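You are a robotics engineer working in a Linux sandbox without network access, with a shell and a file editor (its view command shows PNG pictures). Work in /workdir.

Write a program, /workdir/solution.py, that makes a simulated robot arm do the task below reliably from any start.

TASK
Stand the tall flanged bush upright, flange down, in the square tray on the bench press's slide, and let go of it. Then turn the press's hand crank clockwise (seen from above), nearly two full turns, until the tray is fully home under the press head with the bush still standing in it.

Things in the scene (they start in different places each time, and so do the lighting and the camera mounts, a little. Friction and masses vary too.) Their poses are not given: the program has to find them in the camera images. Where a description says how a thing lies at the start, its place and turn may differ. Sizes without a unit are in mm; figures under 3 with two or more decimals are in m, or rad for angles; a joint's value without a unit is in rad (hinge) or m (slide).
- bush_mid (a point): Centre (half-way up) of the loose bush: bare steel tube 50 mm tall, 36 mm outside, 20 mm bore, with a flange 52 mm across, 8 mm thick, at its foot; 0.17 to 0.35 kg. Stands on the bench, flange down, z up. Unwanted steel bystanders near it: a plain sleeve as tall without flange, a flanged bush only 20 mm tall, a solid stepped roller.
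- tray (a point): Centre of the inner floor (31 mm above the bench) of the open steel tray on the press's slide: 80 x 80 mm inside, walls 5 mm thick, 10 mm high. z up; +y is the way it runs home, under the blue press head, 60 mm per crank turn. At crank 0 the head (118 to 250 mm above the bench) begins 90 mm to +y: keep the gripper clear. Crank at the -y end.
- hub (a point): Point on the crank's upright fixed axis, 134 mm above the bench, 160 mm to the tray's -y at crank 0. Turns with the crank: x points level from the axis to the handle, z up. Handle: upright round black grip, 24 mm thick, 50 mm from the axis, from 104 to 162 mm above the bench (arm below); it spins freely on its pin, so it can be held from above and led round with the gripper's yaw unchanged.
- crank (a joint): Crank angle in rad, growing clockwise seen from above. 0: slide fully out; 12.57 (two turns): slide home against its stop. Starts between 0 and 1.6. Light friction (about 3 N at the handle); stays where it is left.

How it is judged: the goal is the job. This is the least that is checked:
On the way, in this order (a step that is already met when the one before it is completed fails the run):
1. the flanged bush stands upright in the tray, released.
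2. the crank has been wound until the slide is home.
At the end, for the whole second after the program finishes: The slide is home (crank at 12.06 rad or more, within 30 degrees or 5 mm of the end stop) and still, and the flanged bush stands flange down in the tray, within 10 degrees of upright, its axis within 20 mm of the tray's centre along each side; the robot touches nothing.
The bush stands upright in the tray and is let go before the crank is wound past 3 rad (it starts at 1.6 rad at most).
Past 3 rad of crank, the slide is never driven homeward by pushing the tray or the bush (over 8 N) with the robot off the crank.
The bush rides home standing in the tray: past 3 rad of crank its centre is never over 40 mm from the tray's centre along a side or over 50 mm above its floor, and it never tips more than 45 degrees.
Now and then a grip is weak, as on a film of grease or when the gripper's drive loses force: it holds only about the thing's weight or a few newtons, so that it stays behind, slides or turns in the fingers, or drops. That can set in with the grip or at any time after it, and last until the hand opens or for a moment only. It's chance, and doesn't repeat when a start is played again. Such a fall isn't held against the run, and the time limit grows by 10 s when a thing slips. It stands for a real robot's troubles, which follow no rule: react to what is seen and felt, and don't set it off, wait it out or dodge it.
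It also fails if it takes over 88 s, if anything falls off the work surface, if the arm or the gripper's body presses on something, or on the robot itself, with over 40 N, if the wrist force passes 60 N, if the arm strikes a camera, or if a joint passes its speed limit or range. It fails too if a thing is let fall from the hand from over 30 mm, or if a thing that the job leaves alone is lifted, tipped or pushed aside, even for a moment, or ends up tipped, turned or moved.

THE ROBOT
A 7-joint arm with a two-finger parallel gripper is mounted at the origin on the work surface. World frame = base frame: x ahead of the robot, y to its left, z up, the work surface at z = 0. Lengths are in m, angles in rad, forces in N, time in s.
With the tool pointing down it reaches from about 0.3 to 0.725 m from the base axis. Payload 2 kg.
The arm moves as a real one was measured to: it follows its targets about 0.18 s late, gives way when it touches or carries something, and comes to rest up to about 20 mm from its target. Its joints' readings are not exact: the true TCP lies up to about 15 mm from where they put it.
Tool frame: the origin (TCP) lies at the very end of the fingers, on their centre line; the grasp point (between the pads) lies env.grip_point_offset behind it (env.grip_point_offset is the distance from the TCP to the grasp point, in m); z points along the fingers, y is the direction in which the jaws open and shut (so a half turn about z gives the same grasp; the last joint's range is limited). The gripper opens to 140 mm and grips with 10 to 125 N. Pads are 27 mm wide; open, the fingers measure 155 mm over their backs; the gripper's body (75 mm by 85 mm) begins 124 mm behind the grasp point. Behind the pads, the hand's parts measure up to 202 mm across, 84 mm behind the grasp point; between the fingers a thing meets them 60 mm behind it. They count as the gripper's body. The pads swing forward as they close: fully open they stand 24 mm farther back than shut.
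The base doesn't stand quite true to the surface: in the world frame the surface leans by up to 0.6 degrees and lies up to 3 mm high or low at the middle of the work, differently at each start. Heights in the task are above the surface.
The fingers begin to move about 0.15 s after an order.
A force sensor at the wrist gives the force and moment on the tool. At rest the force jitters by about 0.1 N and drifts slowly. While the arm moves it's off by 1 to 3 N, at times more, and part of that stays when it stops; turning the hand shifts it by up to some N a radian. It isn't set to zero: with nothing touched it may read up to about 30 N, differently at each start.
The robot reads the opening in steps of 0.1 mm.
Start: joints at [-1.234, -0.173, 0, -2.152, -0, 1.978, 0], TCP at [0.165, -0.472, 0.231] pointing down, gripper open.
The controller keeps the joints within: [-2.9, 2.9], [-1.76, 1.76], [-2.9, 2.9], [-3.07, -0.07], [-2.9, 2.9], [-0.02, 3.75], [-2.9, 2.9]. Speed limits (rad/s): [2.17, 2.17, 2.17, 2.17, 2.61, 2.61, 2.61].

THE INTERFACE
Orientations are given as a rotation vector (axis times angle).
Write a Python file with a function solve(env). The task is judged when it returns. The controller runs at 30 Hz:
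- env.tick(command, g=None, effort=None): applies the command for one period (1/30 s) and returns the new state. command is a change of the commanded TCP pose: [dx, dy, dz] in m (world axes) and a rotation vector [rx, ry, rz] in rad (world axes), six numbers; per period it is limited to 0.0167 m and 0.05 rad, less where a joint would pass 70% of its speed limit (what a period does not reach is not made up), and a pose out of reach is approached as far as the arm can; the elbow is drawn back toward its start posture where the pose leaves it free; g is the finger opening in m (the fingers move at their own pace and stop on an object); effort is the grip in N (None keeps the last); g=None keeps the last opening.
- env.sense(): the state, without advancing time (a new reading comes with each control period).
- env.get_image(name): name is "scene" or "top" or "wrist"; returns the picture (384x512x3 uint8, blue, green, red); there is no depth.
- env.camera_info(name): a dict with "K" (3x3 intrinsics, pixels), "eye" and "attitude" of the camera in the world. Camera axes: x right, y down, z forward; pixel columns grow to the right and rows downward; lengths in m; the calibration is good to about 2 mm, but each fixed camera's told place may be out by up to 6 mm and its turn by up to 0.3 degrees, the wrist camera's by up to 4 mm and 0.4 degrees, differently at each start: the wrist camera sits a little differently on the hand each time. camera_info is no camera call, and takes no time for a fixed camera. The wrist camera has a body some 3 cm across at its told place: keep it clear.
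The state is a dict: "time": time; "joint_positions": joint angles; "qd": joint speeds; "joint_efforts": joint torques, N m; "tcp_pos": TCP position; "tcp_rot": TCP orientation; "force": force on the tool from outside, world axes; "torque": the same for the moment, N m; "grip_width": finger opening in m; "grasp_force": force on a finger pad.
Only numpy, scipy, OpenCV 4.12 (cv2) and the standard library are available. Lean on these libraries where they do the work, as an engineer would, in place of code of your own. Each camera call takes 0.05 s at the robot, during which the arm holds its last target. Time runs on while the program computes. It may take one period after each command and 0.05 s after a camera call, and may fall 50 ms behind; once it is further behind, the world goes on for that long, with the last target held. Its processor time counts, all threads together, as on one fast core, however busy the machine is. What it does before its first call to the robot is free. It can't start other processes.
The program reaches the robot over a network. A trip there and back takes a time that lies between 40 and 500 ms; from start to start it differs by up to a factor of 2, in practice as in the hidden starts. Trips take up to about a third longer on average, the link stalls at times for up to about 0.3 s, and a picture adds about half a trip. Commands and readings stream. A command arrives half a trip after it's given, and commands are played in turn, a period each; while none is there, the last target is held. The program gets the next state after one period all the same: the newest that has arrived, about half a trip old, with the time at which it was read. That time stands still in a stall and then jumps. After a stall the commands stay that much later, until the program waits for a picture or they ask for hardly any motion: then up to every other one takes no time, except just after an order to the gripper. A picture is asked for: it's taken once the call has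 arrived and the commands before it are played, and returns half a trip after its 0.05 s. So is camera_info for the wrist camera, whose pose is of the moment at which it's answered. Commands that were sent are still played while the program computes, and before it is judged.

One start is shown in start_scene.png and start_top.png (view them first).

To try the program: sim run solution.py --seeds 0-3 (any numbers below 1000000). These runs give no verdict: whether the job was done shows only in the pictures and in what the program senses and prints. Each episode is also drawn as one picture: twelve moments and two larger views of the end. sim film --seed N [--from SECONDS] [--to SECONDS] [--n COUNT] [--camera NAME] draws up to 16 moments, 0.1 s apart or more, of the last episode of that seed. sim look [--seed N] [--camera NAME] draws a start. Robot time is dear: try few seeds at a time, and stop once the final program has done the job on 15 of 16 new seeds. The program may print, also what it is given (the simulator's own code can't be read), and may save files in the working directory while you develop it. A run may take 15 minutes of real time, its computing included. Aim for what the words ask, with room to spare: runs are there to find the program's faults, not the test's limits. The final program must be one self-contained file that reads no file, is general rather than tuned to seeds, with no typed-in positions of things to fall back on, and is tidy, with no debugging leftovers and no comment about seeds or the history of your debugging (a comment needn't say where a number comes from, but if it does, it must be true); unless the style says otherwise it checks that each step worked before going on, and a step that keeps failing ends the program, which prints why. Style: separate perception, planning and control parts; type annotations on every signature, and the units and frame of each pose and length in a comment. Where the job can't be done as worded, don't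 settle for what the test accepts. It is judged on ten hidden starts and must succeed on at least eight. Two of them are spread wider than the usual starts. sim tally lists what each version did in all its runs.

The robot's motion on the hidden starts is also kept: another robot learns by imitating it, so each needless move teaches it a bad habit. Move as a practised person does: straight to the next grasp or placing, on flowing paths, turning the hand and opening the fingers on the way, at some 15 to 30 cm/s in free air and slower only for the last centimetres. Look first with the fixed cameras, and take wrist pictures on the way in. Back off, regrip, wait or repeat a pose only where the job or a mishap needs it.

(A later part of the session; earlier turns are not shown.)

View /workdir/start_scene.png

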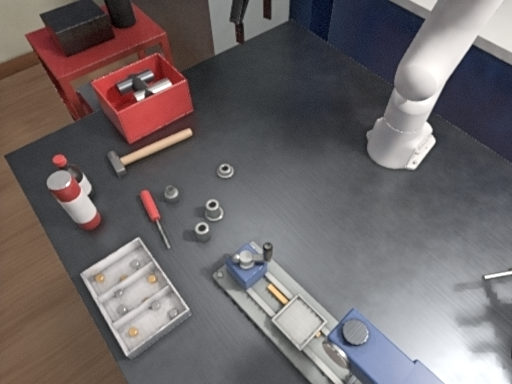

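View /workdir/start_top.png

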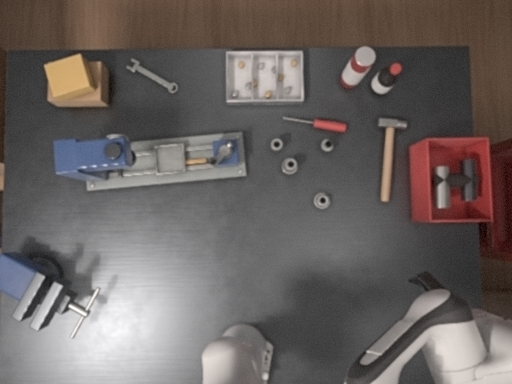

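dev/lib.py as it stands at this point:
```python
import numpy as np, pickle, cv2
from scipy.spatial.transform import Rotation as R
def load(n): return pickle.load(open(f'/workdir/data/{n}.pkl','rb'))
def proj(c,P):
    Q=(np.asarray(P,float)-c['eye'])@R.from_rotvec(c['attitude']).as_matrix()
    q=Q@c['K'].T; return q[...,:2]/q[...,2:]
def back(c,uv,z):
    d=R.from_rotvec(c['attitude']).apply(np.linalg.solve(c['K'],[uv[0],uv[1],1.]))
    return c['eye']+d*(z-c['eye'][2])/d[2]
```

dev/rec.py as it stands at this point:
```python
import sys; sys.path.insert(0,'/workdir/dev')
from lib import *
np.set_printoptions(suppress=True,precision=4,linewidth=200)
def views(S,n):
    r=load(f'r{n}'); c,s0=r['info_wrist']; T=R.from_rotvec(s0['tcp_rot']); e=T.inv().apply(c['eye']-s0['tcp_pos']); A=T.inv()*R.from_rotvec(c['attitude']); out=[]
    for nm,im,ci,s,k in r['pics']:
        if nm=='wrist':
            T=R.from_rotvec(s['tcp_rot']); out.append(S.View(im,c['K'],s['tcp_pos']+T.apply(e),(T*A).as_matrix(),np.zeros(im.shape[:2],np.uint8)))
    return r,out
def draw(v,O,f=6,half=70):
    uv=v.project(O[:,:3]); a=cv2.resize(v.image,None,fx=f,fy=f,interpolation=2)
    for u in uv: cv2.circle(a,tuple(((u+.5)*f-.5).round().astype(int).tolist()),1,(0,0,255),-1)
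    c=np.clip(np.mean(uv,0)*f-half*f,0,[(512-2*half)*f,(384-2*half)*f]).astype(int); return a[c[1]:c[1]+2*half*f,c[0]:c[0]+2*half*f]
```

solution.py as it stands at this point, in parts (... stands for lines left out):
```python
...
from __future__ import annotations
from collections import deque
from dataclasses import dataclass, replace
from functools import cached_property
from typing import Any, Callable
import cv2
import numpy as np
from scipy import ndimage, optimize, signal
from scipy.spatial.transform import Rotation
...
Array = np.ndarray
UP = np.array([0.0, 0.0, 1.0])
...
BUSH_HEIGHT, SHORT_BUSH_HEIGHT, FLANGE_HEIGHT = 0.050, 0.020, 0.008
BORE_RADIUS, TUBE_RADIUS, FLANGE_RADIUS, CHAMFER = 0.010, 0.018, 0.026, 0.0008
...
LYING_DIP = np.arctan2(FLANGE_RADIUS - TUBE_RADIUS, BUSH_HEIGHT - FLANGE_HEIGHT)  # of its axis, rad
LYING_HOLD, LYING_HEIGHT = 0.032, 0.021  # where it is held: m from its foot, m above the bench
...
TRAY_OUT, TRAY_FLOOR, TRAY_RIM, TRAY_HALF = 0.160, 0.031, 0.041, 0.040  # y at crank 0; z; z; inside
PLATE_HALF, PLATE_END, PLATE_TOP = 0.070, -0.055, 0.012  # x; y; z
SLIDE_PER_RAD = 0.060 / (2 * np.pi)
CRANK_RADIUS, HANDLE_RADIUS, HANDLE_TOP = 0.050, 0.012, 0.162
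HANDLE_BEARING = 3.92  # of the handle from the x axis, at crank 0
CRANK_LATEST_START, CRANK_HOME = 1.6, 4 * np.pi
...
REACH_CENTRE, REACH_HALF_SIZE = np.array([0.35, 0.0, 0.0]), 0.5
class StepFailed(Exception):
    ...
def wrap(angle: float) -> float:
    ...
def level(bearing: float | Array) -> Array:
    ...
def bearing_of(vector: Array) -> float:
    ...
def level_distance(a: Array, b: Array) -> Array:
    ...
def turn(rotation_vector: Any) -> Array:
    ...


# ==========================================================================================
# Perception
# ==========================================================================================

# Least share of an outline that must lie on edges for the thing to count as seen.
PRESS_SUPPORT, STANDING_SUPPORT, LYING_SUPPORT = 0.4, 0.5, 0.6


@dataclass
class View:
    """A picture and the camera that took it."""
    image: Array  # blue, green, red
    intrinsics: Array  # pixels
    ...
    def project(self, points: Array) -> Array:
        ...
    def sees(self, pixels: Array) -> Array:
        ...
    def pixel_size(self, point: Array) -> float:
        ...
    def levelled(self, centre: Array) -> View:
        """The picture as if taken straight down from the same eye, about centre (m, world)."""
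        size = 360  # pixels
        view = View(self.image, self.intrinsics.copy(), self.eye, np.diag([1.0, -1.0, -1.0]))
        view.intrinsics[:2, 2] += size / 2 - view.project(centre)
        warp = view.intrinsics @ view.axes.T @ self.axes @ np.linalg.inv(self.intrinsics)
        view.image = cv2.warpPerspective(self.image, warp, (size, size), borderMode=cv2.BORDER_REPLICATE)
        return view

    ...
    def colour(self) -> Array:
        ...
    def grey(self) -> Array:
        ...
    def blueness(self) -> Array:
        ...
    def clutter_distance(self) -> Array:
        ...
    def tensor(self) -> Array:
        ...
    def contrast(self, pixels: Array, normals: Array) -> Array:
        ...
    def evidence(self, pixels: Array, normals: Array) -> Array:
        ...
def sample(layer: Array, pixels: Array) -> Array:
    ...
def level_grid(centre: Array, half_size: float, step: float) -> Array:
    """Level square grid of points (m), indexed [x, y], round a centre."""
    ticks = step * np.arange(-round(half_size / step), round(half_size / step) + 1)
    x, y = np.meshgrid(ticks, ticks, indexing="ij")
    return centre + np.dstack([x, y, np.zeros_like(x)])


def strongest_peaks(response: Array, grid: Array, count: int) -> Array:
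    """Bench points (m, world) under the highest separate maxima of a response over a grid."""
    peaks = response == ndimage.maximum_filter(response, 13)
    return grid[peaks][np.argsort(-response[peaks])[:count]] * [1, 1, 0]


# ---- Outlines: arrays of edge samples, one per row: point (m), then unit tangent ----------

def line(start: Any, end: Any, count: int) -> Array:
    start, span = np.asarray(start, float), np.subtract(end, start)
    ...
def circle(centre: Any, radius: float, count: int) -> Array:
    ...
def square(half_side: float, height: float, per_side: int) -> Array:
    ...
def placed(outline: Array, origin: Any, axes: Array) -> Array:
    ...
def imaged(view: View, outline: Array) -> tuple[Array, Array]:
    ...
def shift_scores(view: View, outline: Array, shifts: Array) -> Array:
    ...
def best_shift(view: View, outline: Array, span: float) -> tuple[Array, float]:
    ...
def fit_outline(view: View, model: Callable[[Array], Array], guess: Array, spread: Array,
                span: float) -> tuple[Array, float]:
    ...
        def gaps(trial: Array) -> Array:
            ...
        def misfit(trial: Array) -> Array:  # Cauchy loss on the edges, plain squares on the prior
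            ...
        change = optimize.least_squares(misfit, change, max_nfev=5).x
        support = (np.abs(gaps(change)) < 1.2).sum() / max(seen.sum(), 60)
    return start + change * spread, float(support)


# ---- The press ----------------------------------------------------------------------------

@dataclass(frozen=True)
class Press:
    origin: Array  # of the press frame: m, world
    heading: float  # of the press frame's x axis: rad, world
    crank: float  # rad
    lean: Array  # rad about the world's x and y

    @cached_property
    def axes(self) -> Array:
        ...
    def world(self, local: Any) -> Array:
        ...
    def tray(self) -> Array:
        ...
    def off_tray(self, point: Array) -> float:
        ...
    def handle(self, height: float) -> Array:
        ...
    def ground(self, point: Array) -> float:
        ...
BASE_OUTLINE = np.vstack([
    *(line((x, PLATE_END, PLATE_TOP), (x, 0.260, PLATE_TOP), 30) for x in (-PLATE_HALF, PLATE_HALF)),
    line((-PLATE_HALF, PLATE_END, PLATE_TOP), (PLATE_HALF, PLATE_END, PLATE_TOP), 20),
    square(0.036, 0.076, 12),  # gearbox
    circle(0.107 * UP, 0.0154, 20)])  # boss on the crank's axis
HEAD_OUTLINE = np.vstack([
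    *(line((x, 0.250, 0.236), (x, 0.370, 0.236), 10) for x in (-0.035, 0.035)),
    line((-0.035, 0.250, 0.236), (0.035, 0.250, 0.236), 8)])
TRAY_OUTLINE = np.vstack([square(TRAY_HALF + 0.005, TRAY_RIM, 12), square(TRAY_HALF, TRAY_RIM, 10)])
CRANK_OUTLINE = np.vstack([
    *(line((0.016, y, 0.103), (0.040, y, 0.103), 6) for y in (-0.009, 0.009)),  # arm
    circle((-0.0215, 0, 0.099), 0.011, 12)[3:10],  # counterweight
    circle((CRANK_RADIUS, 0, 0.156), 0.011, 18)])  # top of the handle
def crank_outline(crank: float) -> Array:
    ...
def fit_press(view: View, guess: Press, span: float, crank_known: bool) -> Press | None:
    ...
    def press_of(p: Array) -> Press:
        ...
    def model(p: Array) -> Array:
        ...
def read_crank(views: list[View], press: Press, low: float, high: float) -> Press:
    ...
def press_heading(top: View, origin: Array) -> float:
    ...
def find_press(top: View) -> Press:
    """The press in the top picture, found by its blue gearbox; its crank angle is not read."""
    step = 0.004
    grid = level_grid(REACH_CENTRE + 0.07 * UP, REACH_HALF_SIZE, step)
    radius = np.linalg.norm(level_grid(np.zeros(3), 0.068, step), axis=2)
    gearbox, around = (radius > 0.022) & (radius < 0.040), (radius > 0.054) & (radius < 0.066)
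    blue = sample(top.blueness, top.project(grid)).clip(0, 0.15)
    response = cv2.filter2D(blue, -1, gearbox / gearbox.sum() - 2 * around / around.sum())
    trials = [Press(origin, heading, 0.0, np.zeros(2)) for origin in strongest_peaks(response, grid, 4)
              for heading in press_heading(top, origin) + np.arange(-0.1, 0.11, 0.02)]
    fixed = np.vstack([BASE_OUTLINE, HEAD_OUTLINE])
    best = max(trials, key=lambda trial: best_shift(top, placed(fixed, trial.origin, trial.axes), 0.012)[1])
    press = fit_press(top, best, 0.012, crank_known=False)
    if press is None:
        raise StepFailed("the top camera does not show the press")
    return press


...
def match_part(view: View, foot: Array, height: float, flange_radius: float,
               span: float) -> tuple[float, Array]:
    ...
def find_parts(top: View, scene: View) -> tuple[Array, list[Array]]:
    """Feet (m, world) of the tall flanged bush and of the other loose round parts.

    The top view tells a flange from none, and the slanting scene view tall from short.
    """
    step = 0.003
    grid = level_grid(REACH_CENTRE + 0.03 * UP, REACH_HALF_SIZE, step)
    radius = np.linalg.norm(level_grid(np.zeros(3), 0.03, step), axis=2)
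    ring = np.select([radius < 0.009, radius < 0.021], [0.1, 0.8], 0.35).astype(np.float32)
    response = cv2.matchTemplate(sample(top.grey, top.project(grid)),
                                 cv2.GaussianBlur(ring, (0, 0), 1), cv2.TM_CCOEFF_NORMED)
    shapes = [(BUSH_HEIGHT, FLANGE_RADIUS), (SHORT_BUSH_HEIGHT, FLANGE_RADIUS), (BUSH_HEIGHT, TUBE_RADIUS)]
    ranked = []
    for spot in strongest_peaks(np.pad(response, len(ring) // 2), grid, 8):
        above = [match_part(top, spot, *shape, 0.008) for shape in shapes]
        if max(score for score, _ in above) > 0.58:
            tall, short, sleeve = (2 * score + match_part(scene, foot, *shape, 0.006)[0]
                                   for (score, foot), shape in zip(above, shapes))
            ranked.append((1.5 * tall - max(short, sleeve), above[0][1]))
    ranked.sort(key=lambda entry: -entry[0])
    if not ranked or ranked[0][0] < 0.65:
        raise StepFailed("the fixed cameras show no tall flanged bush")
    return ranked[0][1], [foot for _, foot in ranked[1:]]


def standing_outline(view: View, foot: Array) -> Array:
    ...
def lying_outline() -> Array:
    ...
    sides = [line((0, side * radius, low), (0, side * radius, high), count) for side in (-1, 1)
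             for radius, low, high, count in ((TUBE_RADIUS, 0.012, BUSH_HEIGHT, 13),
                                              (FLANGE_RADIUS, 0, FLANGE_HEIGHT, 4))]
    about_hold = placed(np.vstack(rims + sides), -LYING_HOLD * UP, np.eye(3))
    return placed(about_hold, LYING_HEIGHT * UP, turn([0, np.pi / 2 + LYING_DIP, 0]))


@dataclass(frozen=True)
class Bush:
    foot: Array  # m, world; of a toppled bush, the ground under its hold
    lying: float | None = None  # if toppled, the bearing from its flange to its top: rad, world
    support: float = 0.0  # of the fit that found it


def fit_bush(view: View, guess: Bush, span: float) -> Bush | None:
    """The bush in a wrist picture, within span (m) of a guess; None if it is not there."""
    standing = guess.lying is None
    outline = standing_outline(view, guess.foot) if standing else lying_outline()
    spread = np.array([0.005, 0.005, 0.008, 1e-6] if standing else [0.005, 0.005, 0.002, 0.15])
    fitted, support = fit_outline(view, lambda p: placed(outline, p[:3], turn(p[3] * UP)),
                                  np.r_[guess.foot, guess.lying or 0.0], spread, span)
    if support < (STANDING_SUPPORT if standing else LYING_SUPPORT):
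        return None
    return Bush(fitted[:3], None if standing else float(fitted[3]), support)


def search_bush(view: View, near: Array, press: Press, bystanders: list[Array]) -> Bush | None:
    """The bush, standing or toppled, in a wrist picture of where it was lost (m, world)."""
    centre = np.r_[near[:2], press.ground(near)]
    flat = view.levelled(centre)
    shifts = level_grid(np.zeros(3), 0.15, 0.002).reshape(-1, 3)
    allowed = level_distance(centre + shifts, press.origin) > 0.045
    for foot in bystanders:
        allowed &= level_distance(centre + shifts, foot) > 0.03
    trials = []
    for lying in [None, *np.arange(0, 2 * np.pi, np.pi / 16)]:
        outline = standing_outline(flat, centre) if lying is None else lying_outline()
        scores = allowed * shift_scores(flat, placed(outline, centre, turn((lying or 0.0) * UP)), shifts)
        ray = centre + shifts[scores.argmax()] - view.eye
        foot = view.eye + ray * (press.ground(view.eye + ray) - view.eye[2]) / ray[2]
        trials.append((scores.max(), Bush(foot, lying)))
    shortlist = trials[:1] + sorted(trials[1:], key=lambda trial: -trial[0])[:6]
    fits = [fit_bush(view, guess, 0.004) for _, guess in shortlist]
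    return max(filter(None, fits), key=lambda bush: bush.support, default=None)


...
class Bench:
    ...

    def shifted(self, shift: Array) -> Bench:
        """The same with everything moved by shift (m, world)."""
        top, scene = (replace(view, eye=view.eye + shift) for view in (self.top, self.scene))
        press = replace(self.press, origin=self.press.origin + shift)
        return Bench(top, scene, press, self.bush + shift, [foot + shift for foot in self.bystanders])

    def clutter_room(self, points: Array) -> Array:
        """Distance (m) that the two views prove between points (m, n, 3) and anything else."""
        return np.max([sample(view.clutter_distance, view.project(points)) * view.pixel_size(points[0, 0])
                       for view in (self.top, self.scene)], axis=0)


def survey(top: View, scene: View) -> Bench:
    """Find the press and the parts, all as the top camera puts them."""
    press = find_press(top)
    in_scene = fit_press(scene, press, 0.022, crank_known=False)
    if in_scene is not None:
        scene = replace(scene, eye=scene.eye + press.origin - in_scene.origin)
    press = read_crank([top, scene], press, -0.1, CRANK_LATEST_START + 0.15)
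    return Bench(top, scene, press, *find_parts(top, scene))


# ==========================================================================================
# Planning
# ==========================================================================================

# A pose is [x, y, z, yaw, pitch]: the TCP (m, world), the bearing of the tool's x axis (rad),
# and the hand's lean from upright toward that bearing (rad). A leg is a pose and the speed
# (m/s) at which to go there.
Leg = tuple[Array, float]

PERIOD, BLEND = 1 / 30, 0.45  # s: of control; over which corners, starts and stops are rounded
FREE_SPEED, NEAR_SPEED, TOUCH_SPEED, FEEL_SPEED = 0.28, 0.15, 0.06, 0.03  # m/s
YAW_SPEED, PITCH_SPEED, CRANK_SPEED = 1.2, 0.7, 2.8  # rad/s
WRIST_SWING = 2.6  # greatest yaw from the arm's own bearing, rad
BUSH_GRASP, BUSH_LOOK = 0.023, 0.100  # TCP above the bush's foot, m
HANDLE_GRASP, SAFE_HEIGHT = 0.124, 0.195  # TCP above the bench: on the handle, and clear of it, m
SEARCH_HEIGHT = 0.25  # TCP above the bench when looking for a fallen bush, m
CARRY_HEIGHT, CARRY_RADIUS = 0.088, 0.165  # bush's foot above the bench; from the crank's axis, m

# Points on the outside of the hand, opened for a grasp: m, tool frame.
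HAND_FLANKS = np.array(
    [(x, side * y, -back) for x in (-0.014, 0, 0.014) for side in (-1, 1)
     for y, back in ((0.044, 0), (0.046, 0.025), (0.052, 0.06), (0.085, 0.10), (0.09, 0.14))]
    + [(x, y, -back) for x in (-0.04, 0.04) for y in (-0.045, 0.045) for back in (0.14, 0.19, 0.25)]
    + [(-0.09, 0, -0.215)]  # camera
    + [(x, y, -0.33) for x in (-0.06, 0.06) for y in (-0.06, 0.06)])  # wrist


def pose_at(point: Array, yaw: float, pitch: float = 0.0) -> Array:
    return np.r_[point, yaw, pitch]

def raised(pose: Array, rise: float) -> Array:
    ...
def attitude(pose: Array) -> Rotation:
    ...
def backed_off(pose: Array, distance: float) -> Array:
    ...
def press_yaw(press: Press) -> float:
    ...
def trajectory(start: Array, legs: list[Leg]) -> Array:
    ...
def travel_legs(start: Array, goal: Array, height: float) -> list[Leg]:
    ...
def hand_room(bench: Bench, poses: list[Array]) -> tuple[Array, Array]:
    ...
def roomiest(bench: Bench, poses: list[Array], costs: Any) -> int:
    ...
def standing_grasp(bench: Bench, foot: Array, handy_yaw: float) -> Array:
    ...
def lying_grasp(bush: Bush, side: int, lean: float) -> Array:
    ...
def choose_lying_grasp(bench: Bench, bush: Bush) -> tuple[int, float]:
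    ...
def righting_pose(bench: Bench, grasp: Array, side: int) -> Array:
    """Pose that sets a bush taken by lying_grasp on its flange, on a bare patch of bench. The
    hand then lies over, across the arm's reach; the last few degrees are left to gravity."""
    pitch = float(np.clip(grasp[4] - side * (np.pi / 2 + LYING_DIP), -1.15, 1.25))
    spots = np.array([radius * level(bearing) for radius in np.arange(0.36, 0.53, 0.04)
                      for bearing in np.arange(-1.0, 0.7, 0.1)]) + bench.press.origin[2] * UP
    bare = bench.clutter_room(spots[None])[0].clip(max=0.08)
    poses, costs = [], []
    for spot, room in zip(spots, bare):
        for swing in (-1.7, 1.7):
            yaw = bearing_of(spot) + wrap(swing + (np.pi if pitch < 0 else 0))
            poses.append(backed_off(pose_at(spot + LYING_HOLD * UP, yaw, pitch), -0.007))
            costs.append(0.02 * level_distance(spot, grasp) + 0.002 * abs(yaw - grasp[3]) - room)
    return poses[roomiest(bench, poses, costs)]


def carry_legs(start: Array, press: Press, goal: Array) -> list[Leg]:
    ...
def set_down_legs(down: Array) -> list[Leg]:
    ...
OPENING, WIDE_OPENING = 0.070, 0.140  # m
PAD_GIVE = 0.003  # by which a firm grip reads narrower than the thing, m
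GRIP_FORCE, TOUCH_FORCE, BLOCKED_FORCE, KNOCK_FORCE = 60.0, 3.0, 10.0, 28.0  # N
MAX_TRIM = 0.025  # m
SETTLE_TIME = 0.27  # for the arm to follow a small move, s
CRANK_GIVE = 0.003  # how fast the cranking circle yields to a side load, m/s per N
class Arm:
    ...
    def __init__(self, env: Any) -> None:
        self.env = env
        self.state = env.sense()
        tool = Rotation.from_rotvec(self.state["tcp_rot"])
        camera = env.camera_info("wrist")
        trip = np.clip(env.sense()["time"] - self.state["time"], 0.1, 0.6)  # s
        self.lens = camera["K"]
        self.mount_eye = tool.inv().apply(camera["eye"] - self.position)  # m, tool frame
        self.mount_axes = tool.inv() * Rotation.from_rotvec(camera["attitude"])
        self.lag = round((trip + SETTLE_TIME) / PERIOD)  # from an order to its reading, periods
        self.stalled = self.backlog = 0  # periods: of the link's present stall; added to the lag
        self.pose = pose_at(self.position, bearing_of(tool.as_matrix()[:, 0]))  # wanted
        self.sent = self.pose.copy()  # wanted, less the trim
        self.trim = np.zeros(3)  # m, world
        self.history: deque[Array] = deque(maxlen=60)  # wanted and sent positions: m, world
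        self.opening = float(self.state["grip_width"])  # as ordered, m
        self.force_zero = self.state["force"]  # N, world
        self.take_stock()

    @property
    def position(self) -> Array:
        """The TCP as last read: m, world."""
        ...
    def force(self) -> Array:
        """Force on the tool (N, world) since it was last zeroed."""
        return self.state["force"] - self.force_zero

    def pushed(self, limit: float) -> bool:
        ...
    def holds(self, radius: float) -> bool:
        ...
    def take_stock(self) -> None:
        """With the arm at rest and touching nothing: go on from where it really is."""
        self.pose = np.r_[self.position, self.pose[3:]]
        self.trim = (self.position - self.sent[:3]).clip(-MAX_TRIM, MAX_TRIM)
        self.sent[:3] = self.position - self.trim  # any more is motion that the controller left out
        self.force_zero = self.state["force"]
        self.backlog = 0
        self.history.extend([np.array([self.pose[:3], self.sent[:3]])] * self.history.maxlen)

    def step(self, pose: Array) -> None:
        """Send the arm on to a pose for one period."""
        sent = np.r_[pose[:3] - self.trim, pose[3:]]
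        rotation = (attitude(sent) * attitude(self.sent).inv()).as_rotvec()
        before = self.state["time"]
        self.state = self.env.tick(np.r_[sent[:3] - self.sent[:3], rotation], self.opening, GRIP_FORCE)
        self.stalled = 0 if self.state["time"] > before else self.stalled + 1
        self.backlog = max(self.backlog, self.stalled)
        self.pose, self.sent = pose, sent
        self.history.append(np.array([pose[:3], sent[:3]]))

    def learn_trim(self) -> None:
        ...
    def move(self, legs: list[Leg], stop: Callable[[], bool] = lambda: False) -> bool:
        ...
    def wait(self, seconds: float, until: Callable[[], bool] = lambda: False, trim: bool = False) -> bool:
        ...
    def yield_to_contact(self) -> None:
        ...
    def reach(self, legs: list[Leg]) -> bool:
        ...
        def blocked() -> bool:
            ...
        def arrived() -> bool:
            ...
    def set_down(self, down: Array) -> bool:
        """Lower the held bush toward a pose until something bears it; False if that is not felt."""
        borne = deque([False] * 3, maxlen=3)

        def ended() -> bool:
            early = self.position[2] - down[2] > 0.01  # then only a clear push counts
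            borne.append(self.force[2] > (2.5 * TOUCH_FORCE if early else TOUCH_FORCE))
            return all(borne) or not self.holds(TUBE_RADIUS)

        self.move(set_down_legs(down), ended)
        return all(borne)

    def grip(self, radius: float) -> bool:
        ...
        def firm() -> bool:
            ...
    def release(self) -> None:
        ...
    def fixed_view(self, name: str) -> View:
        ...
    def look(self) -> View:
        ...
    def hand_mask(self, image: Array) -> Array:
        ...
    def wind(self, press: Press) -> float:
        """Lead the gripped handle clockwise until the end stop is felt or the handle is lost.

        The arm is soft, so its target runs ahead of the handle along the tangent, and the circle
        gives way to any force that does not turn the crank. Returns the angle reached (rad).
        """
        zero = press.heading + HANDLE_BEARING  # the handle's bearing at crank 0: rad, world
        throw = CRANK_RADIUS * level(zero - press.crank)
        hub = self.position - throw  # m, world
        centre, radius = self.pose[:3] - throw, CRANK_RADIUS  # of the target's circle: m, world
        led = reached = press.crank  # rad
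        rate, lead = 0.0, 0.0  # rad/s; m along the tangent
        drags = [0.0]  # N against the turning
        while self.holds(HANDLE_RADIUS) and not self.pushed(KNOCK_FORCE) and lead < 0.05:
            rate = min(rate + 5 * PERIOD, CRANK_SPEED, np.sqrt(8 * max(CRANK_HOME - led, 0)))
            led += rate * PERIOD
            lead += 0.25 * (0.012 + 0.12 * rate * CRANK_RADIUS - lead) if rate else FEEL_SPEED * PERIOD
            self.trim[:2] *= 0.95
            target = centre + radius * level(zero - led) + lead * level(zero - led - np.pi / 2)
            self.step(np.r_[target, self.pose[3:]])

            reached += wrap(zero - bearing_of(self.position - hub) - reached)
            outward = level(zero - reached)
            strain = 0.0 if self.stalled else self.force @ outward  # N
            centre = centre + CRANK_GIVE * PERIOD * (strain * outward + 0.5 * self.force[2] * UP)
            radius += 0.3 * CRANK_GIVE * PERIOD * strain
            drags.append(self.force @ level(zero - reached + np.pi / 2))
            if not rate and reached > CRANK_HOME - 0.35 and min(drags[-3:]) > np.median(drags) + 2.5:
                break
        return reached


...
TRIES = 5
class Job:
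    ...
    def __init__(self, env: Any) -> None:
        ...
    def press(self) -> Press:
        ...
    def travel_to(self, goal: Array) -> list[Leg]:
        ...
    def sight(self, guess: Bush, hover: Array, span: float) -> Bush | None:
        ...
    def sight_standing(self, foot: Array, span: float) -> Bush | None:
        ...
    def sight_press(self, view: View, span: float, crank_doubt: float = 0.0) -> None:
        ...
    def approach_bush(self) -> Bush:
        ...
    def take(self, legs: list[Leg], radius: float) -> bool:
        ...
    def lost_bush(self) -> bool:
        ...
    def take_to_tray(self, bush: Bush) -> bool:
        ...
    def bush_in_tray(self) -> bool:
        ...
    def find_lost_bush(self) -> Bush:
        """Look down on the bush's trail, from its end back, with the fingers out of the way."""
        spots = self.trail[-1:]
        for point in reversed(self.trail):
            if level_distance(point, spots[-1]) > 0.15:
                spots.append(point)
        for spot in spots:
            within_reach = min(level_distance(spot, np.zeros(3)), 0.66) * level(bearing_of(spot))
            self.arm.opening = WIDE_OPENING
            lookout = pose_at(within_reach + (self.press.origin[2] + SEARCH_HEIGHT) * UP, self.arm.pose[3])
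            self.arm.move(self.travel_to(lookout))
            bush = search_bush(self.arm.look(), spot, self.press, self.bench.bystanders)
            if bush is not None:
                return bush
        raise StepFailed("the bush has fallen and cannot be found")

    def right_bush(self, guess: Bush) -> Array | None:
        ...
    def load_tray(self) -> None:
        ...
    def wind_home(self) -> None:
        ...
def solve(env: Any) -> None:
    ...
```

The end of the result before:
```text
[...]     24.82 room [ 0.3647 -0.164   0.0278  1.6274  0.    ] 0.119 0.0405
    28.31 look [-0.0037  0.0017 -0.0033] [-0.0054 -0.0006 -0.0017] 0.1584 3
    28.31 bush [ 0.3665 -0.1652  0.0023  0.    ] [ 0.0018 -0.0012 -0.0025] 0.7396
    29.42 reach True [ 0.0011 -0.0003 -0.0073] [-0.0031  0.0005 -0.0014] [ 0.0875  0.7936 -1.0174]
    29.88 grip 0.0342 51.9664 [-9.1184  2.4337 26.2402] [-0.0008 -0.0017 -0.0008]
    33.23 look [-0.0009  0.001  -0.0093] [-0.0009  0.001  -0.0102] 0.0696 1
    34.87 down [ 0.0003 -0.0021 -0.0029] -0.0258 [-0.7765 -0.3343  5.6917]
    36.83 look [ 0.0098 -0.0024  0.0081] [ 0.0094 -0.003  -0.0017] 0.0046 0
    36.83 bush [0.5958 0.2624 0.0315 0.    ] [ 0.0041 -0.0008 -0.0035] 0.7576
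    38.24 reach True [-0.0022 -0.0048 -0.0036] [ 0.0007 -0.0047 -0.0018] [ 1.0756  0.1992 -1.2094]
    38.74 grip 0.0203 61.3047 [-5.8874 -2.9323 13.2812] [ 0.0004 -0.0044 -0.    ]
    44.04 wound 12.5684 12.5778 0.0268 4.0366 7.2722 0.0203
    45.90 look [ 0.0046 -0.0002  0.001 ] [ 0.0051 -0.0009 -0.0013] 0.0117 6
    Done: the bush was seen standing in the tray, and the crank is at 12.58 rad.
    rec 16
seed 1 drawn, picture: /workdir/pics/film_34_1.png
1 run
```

```bash
cd /workdir; python3 - <<'E'
import sys; sys.path.insert(0,'dev')
from lib import *
g=lambda n,k:cv2.resize([p[1] for p in load(f'r{n}')['pics'] if p[0]=='wrist'][k],None,fx=1.8,fy=1.8,interpolation=2)
cv2.imwrite('/tmp/a.png',np.vstack([np.hstack([g(14,1),g(14,2)]),np.hstack([g(15,1),g(15,2)])]))
E
sim film --seed 15 --from 15 --to 27 --n 12
```

View /tmp/a.png

View /workdir/pics/film_32_14.png

```text
picture: /workdir/pics/part_1_15.png
```

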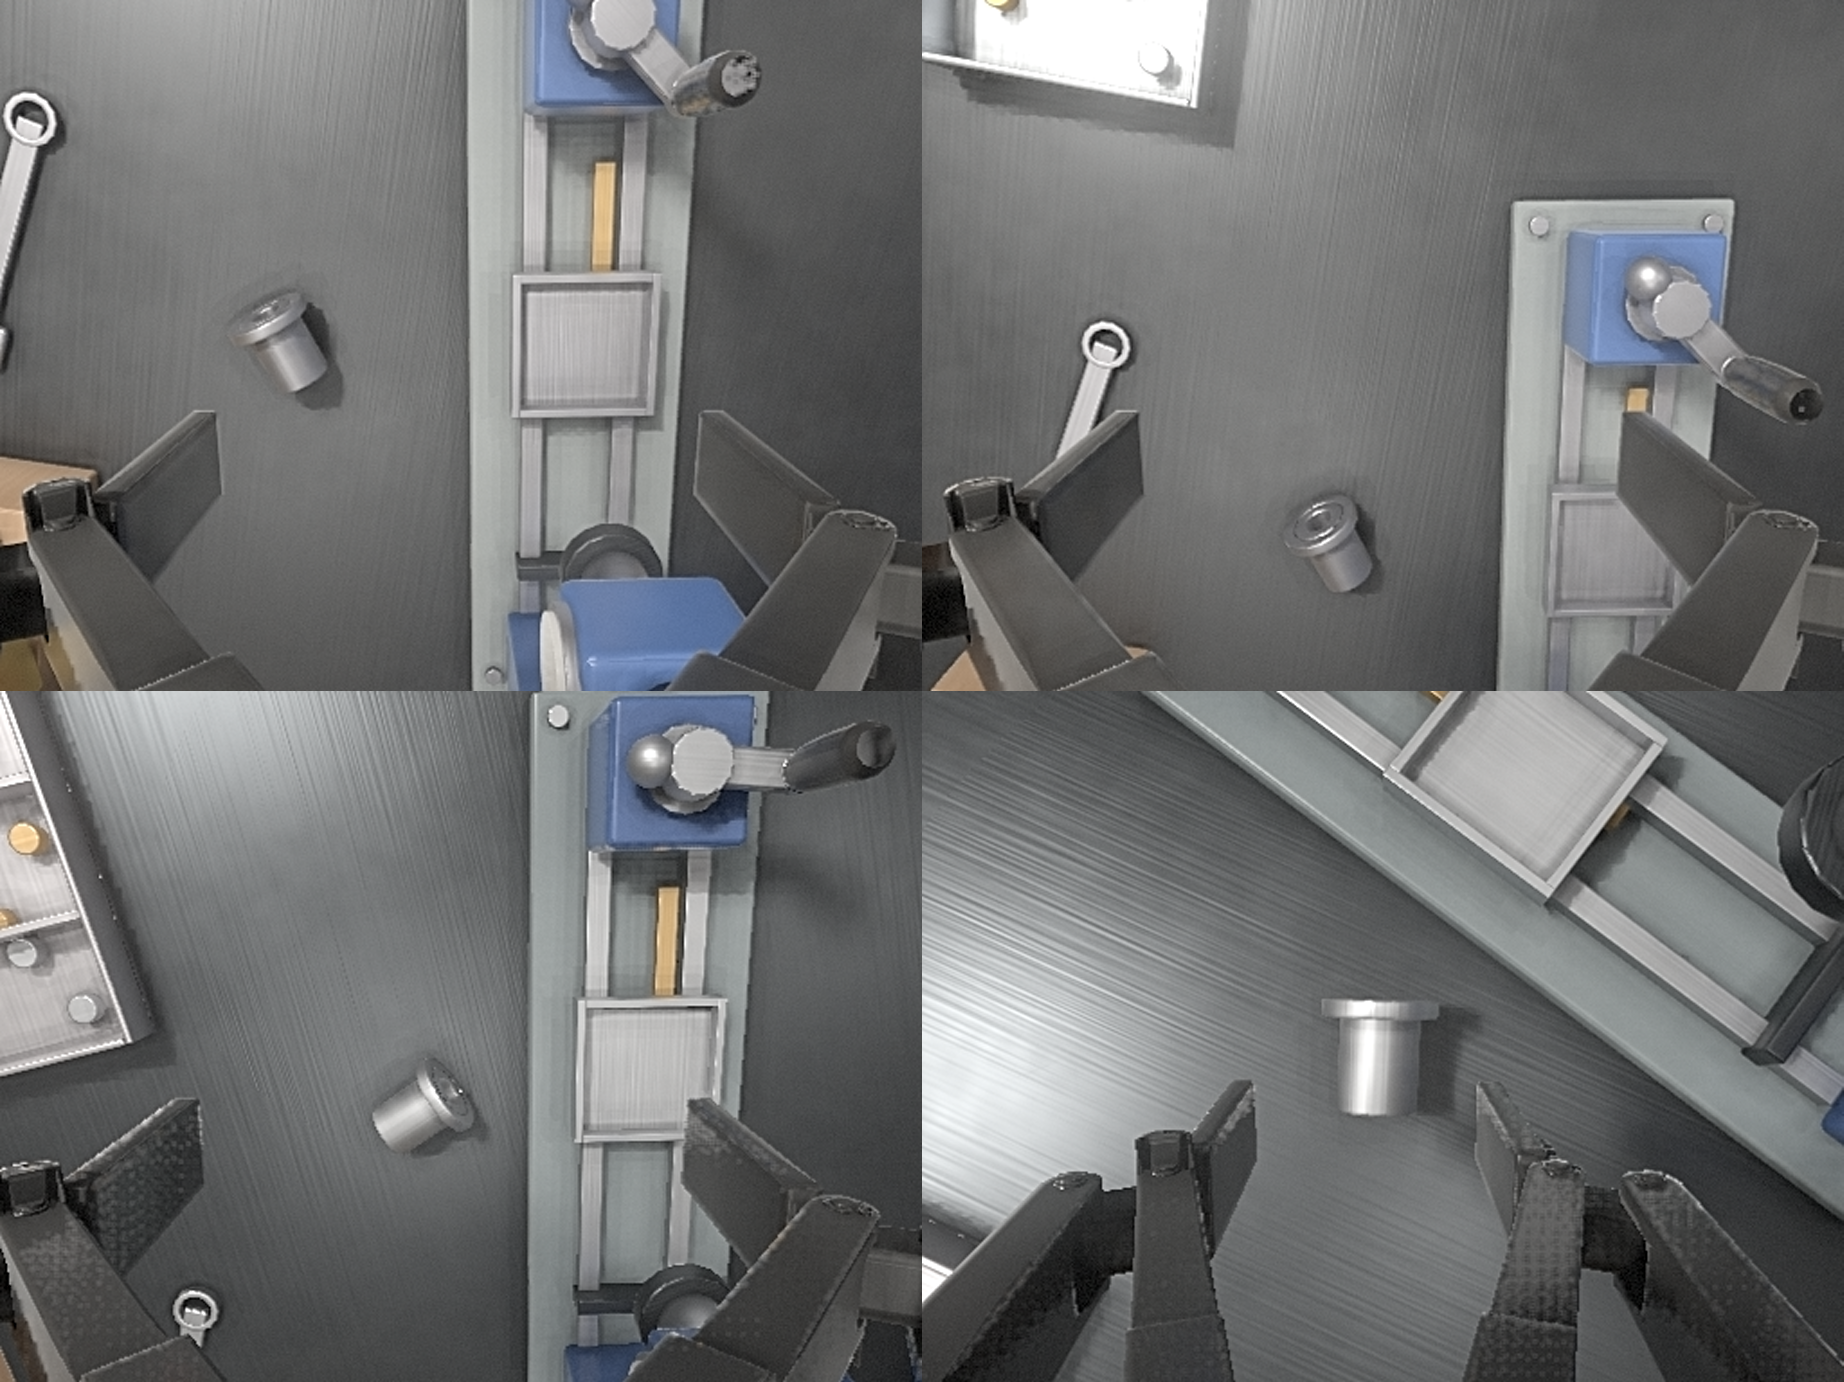

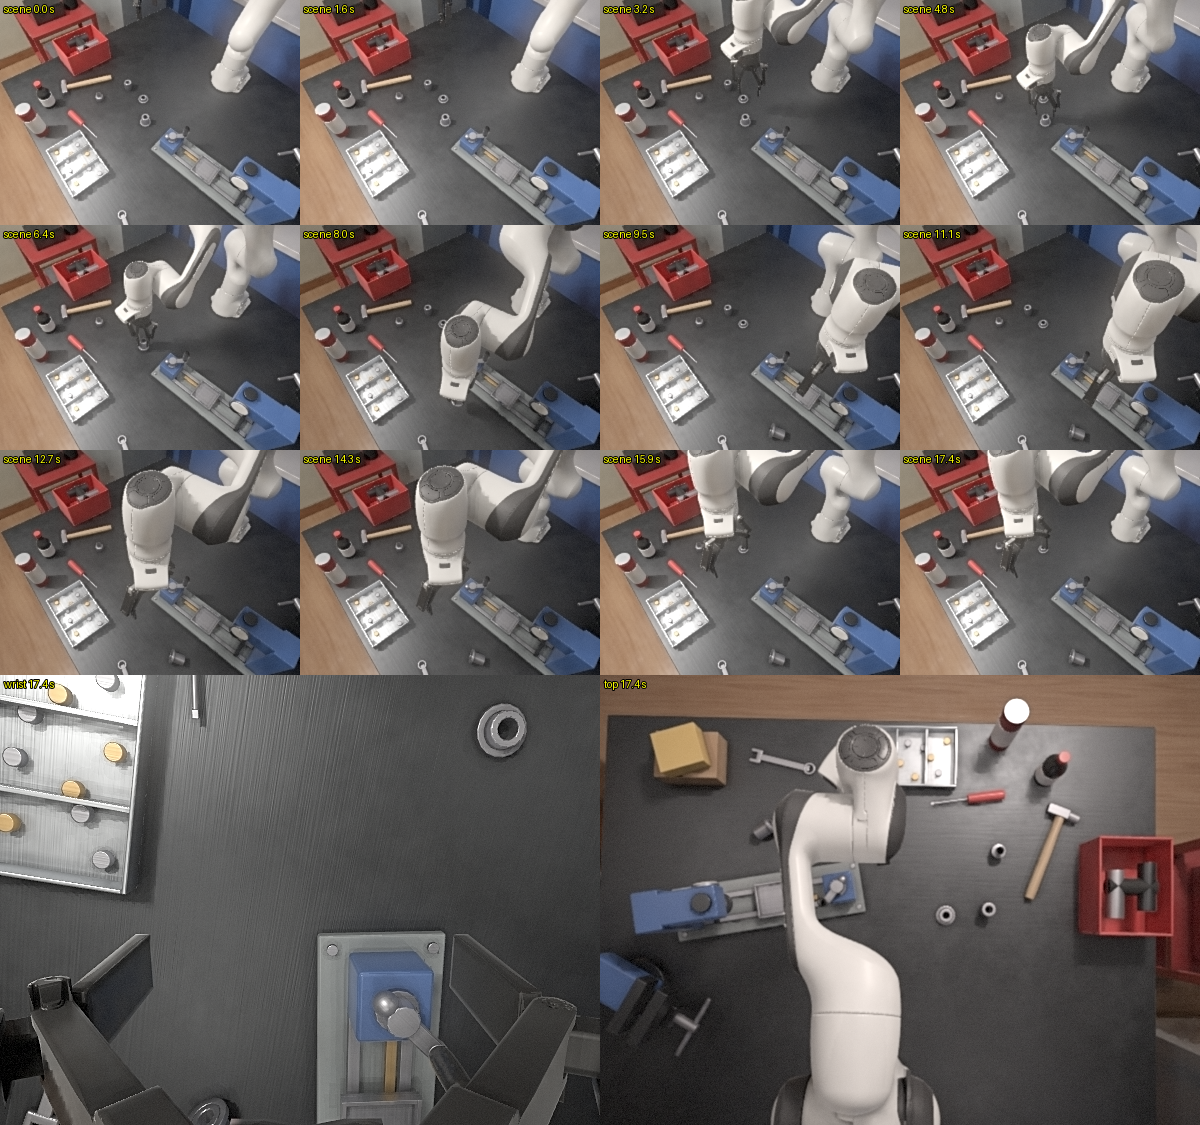

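```bash
cd /workdir; python3 - <<'E'
s=open('dev/src.py').read()
def rep(a,b,n=1):
    global s
    assert s.count(a)==n,(s.count(a),a); s=s.replace(a,b)
a=s.index("def search_bush"); b=s.index("@dataclass(frozen=True)\nclass Bench")
s=s[:a]+s[b:]
rep('''    return Bench(top, scene, press, *find_parts(top, scene))
''','''    return Bench(top, scene, press, *find_parts(top, scene))


def search_bush(view: View, near: Array, bench: Bench) -> Bush | None:
    """The bush, standing or toppled, in a wrist picture of where it was lost (m, world).

    Clutter and the press are full of edges, so bench that was bare at the start gets a
    shortlist of its own, and a fit there needs less support to be believed.
    """
    press = bench.press
    centre = np.r_[near[:2], press.origin[2]]
    flat = view.levelled(centre)
    grid = level_grid(centre, 0.17, 0.0025)
    turns = [None, *np.arange(0, 2 * np.pi, np.pi / 16)]
    outlines = [standing_outline(flat, centre), *[lying_outline()] * (len(turns) - 1)]
    scores = np.array([shift_scores(flat, placed(outline, centre, turn((lying or 0.0) * UP)),
                                    (grid - centre).reshape(-1, 3)).reshape(grid.shape[:2])
                       for lying, outline in zip(turns, outlines)])
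    free = np.min([level_distance(grid, foot) for foot in [press.origin, *bench.bystanders]], axis=0) > 0.038
    free &= view.sees(view.project(grid).reshape(-1, 2)).reshape(free.shape)
    bare = bench.was_bare(grid)

    found = []
    for zone, doubt in ((free & bare, 0.0), (free & ~bare, CLUTTER_DOUBT)):
        for first, last, count in ((0, 1, 2), (1, len(turns), 5)):  # standing; toppled
            for i, j in strongest_peaks(scores[first:last].max(axis=0) * zone, count):
                ray = grid[i, j] - view.eye
                foot = view.eye + ray * (press.ground(grid[i, j]) - view.eye[2]) / ray[2]
                bush = fit_bush(view, Bush(foot, turns[first + scores[first:last, i, j].argmax()]), 0.004)
                if bush is not None and bush.support - doubt > BUSH_SUPPORT:
                    found.append((bush.support - doubt, bush))
    return max(found, key=lambda entry: entry[0])[1] if found else None
''')
rep('''def strongest_peaks(response: Array, grid: Array, count: int) -> Array:
    """Bench points (m, world) under the highest separate maxima of a response over a grid."""
    peaks = response == ndimage.maximum_filter(response, 13)
    return grid[peaks][np.argsort(-response[peaks])[:count]] * [1, 1, 0]
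''','''def strongest_peaks(response: Array, count: int) -> Array:
    """Index pairs of the highest separate positive maxima of a 2-D response."""
    peaks = (response == ndimage.maximum_filter(response, 13)) & (response > 0)
    return np.argwhere(peaks)[np.argsort(-response[peaks])[:count]]
''')
rep('''    trials = [Press(origin, heading, 0.0, np.zeros(2)) for origin in strongest_peaks(response, grid, 4)
''','''    origins = [grid[i, j] * [1, 1, 0] for i, j in strongest_peaks(response, 4)]
    trials = [Press(origin, heading, 0.0, np.zeros(2)) for origin in origins
''')
rep('''    for spot in strongest_peaks(np.pad(response, len(ring) // 2), grid, 8):
        above = [match_part(top, spot, *shape''','''    for i, j in strongest_peaks(np.pad(response, len(ring) // 2), 8):
        above = [match_part(top, grid[i, j] * [1, 1, 0], *shape''')
rep('''PRESS_SUPPORT, STANDING_SUPPORT, LYING_SUPPORT = 0.4, 0.5, 0.6
''','''PRESS_SUPPORT, BUSH_SUPPORT = 0.4, 0.48
CLUTTER_DOUBT = 0.12  # more is asked of a fallen bush among other edges
''')
rep('''    if support < (STANDING_SUPPORT if standing else LYING_SUPPORT):
        return None
    return Bush(fitted[:3], None if standing else float(fitted[3]), support)
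''','''    return Bush(fitted[:3], None if standing else float(fitted[3]), support) if support > BUSH_SUPPORT else None
''')
rep('''    def clutter_room(''','''    def was_bare(self, points: Array) -> Array:
        """Which bench points (m, n, 3; world) had nothing on or right beside them at the start."""
        x, y, _ = np.moveaxis((points - self.press.origin) @ self.press.axes, -1, 0)
        off_press = (np.abs(x) > PLATE_HALF + 0.02) | (y < PLATE_END - 0.02)
        room = sample(self.top.clutter_distance, self.top.project(points)) * self.top.pixel_size(points[0, 0])
        return off_press & (room > 0.02)

    def clutter_room(''')
rep("spot, self.press, self.bench.bystanders)","spot, self.bench)")
rep("size = 360  # pixels","size = 384  # pixels")
rep("bare = bench.clutter_room(spots[None])[0].clip(max=0.08)","bare = (bench.clutter_room(spots[None]) * bench.was_bare(spots[None]))[0].clip(max=0.08)")
rep('''        """Force on the tool (N, world) since it was last zeroed."""
        return self.state["force"] - self.force_zero
''','''        """Force on the tool (N, world) since it was last zeroed, without one-reading spikes."""
        return np.median(self.forces, axis=0) - self.force_zero
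''')
rep('''        self.force_zero = self.state["force"]  # N, world
''','''        self.forces: deque[Array] = deque(maxlen=3)  # latest readings: N, world
        self.force_zero = np.zeros(3)  # N, world
''')
rep('''        self.force_zero = self.state["force"]
        self.backlog''','''        self.force_zero = self.state["force"]
        self.forces.extend([self.force_zero] * 3)
        miss = (attitude(self.pose) * Rotation.from_rotvec(self.state["tcp_rot"]).inv()).as_rotvec()
        log("miss", miss)  # DEV
        self.turn_owed = miss * (np.linalg.norm(miss) > 0.09)  # too much to be friction
        self.backlog''')
rep('''        self.history: deque''','''        self.turn_owed = np.zeros(3)  # what the controller left out of earlier turns: rad, world
        self.history: deque''')
rep('''attitude(self.sent).inv()).as_rotvec()
        before''','''attitude(self.sent).inv()).as_rotvec() + 0.1 * self.turn_owed
        self.turn_owed = 0.9 * self.turn_owed
        before''')
rep('''        self.backlog = max(self.backlog, self.stalled)
''','''        self.backlog = max(self.backlog, self.stalled)
        if not self.stalled:
            self.forces.append(self.state["force"])
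''')
rep("deque([False] * 3, maxlen=3)","deque([False] * 2, maxlen=2)")
rep("min(drags[-3:])","min(drags[-2:])")
open('dev/src.py','w').write(s)
E
cat > dev/t3.py <<'E'
import sys,time; sys.path.insert(0,'dev')
from rec import *
import src as S
from dataclasses import replace
L=[]; S.log=lambda tag,*a: L.append((tag,a))
def V(im,c): return S.View(im,c['K'],c['eye'],R.from_rotvec(c['attitude']).as_matrix())
for n in range(11,17):
    r,W=views(S,n); b=S.survey(V(*r['pics'][0][1:3]),V(*r['pics'][1][1:3])); bu=S.fit_bush(W[0],S.Bush(b.bush),.034); b=b.shifted(bu.foot-b.bush)
    for v,p in zip(W,[p for p in r['pics'] if p[0]=='wrist']):
        s=p[3]; T=R.from_rotvec(s['tcp_rot'])
        if n==15: print('   ypr',T.as_euler('ZYX').round(3))
        if s['grip_width']>.13:
            A=S.Arm.__new__(S.Arm); A.state=s; A.lens=v.intrinsics; A.mount_eye=T.inv().apply(v.eye-s['tcp_pos']); A.mount_axes=T.inv()*R.from_matrix(v.axes); v.hand=A.hand_mask(v.image)
            L.clear(); t=time.process_time(); f=S.search_bush(v,s['tcp_pos'],b); print(n,f,f'{time.process_time()-t:.2f}s',[round(a[-1],2) for t,a in L if t=='bush'])
E
OPENBLAS_NUM_THREADS=1 python3 dev/t3.py
```

View /workdir/pics/part_1_15.png

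```text
11 Bush(foot=array([ 0.6768, -0.0269,  0.0056]), lying=None, support=0.8163265306122449) 0.78s [0.82, 0.22, 0.35, 0.42, 0.39, 0.27, 0.32, 0.32, 0.38, 0.22, 0.25, 0.41, 0.25, 0.45]
12 Bush(foot=array([0.4834, 0.2682, 0.0304]), lying=None, support=0.8229166666666666) 0.76s [0.0, 0.0, 0.15, 0.11, 0.11, 0.14, 0.11, 0.82, 0.37, 0.44, 0.38, 0.48, 0.37, 0.41]
13 Bush(foot=array([ 0.3929, -0.1083,  0.0069]), lying=1.4695031488807686, support=0.6582278481012658) 0.77s [0.28, 0.32, 0.66, 0.25, 0.23, 0.22, 0.33, 0.25, 0.24, 0.34, 0.2, 0.22, 0.22, 0.0]
13 Bush(foot=array([ 0.4058, -0.0756,  0.0097]), lying=None, support=0.7835051546391752) 0.74s [0.78, 0.12, 0.39, 0.46, 0.32, 0.14, 0.0, 0.14, 0.2, 0.52, 0.26, 0.0, 0.24, 0.25]
14 Bush(foot=array([0.6473, 0.3119, 0.0029]), lying=2.17606977268443, support=0.5316455696202531) 0.72s [0.29, 0.22, 0.53, 0.25, 0.18, 0.14, 0.19, 0.21, 0.34, 0.49, 0.29, 0.28, 0.38, 0.35]
14 Bush(foot=array([0.6465, 0.3083, 0.0041]), lying=2.1708159675851597, support=0.7088607594936709) 0.76s [0.34, 0.39, 0.71, 0.0, 0.37, 0.14, 0.15, 0.29, 0.17, 0.28, 0.29, 0.34, 0.25, 0.29]
14 None 0.76s [0.2, 0.23, 0.29, 0.35, 0.25, 0.19, 0.18, 0.23, 0.27, 0.18, 0.3, 0.27, 0.35, 0.48]
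   ypr [ 0.116  0.009 -3.123]
   ypr [ 1.326 -0.015  3.139]
15 Bush(foot=array([0.6261, 0.1266, 0.0038]), lying=0.4118633725443412, support=0.6455696202531646) 0.75s [0.3, 0.18, 0.65, 0.38, 0.33, 0.32, 0.29, 0.23, 0.29, 0.33, 0.39, 0.4, 0.44, 0.42]
   ypr [ 0.429  0.261 -3.141]
   ypr [0.581 0.033 3.131]
   ypr [1.347 0.031 3.138]
   ypr [ 1.353  0.011 -3.134]
   ypr [1.36  0.027 3.141]
16 Bush(foot=array([ 0.3687, -0.1614,  0.0045]), lying=4.480133405739921, support=0.8354430379746836) 0.73s [0.32, 0.28, 0.84, 0.23, 0.23, 0.23, 0.0, 0.0, 0.0, 0.0, 0.0, 0.0, 0.0, 0.0]
```

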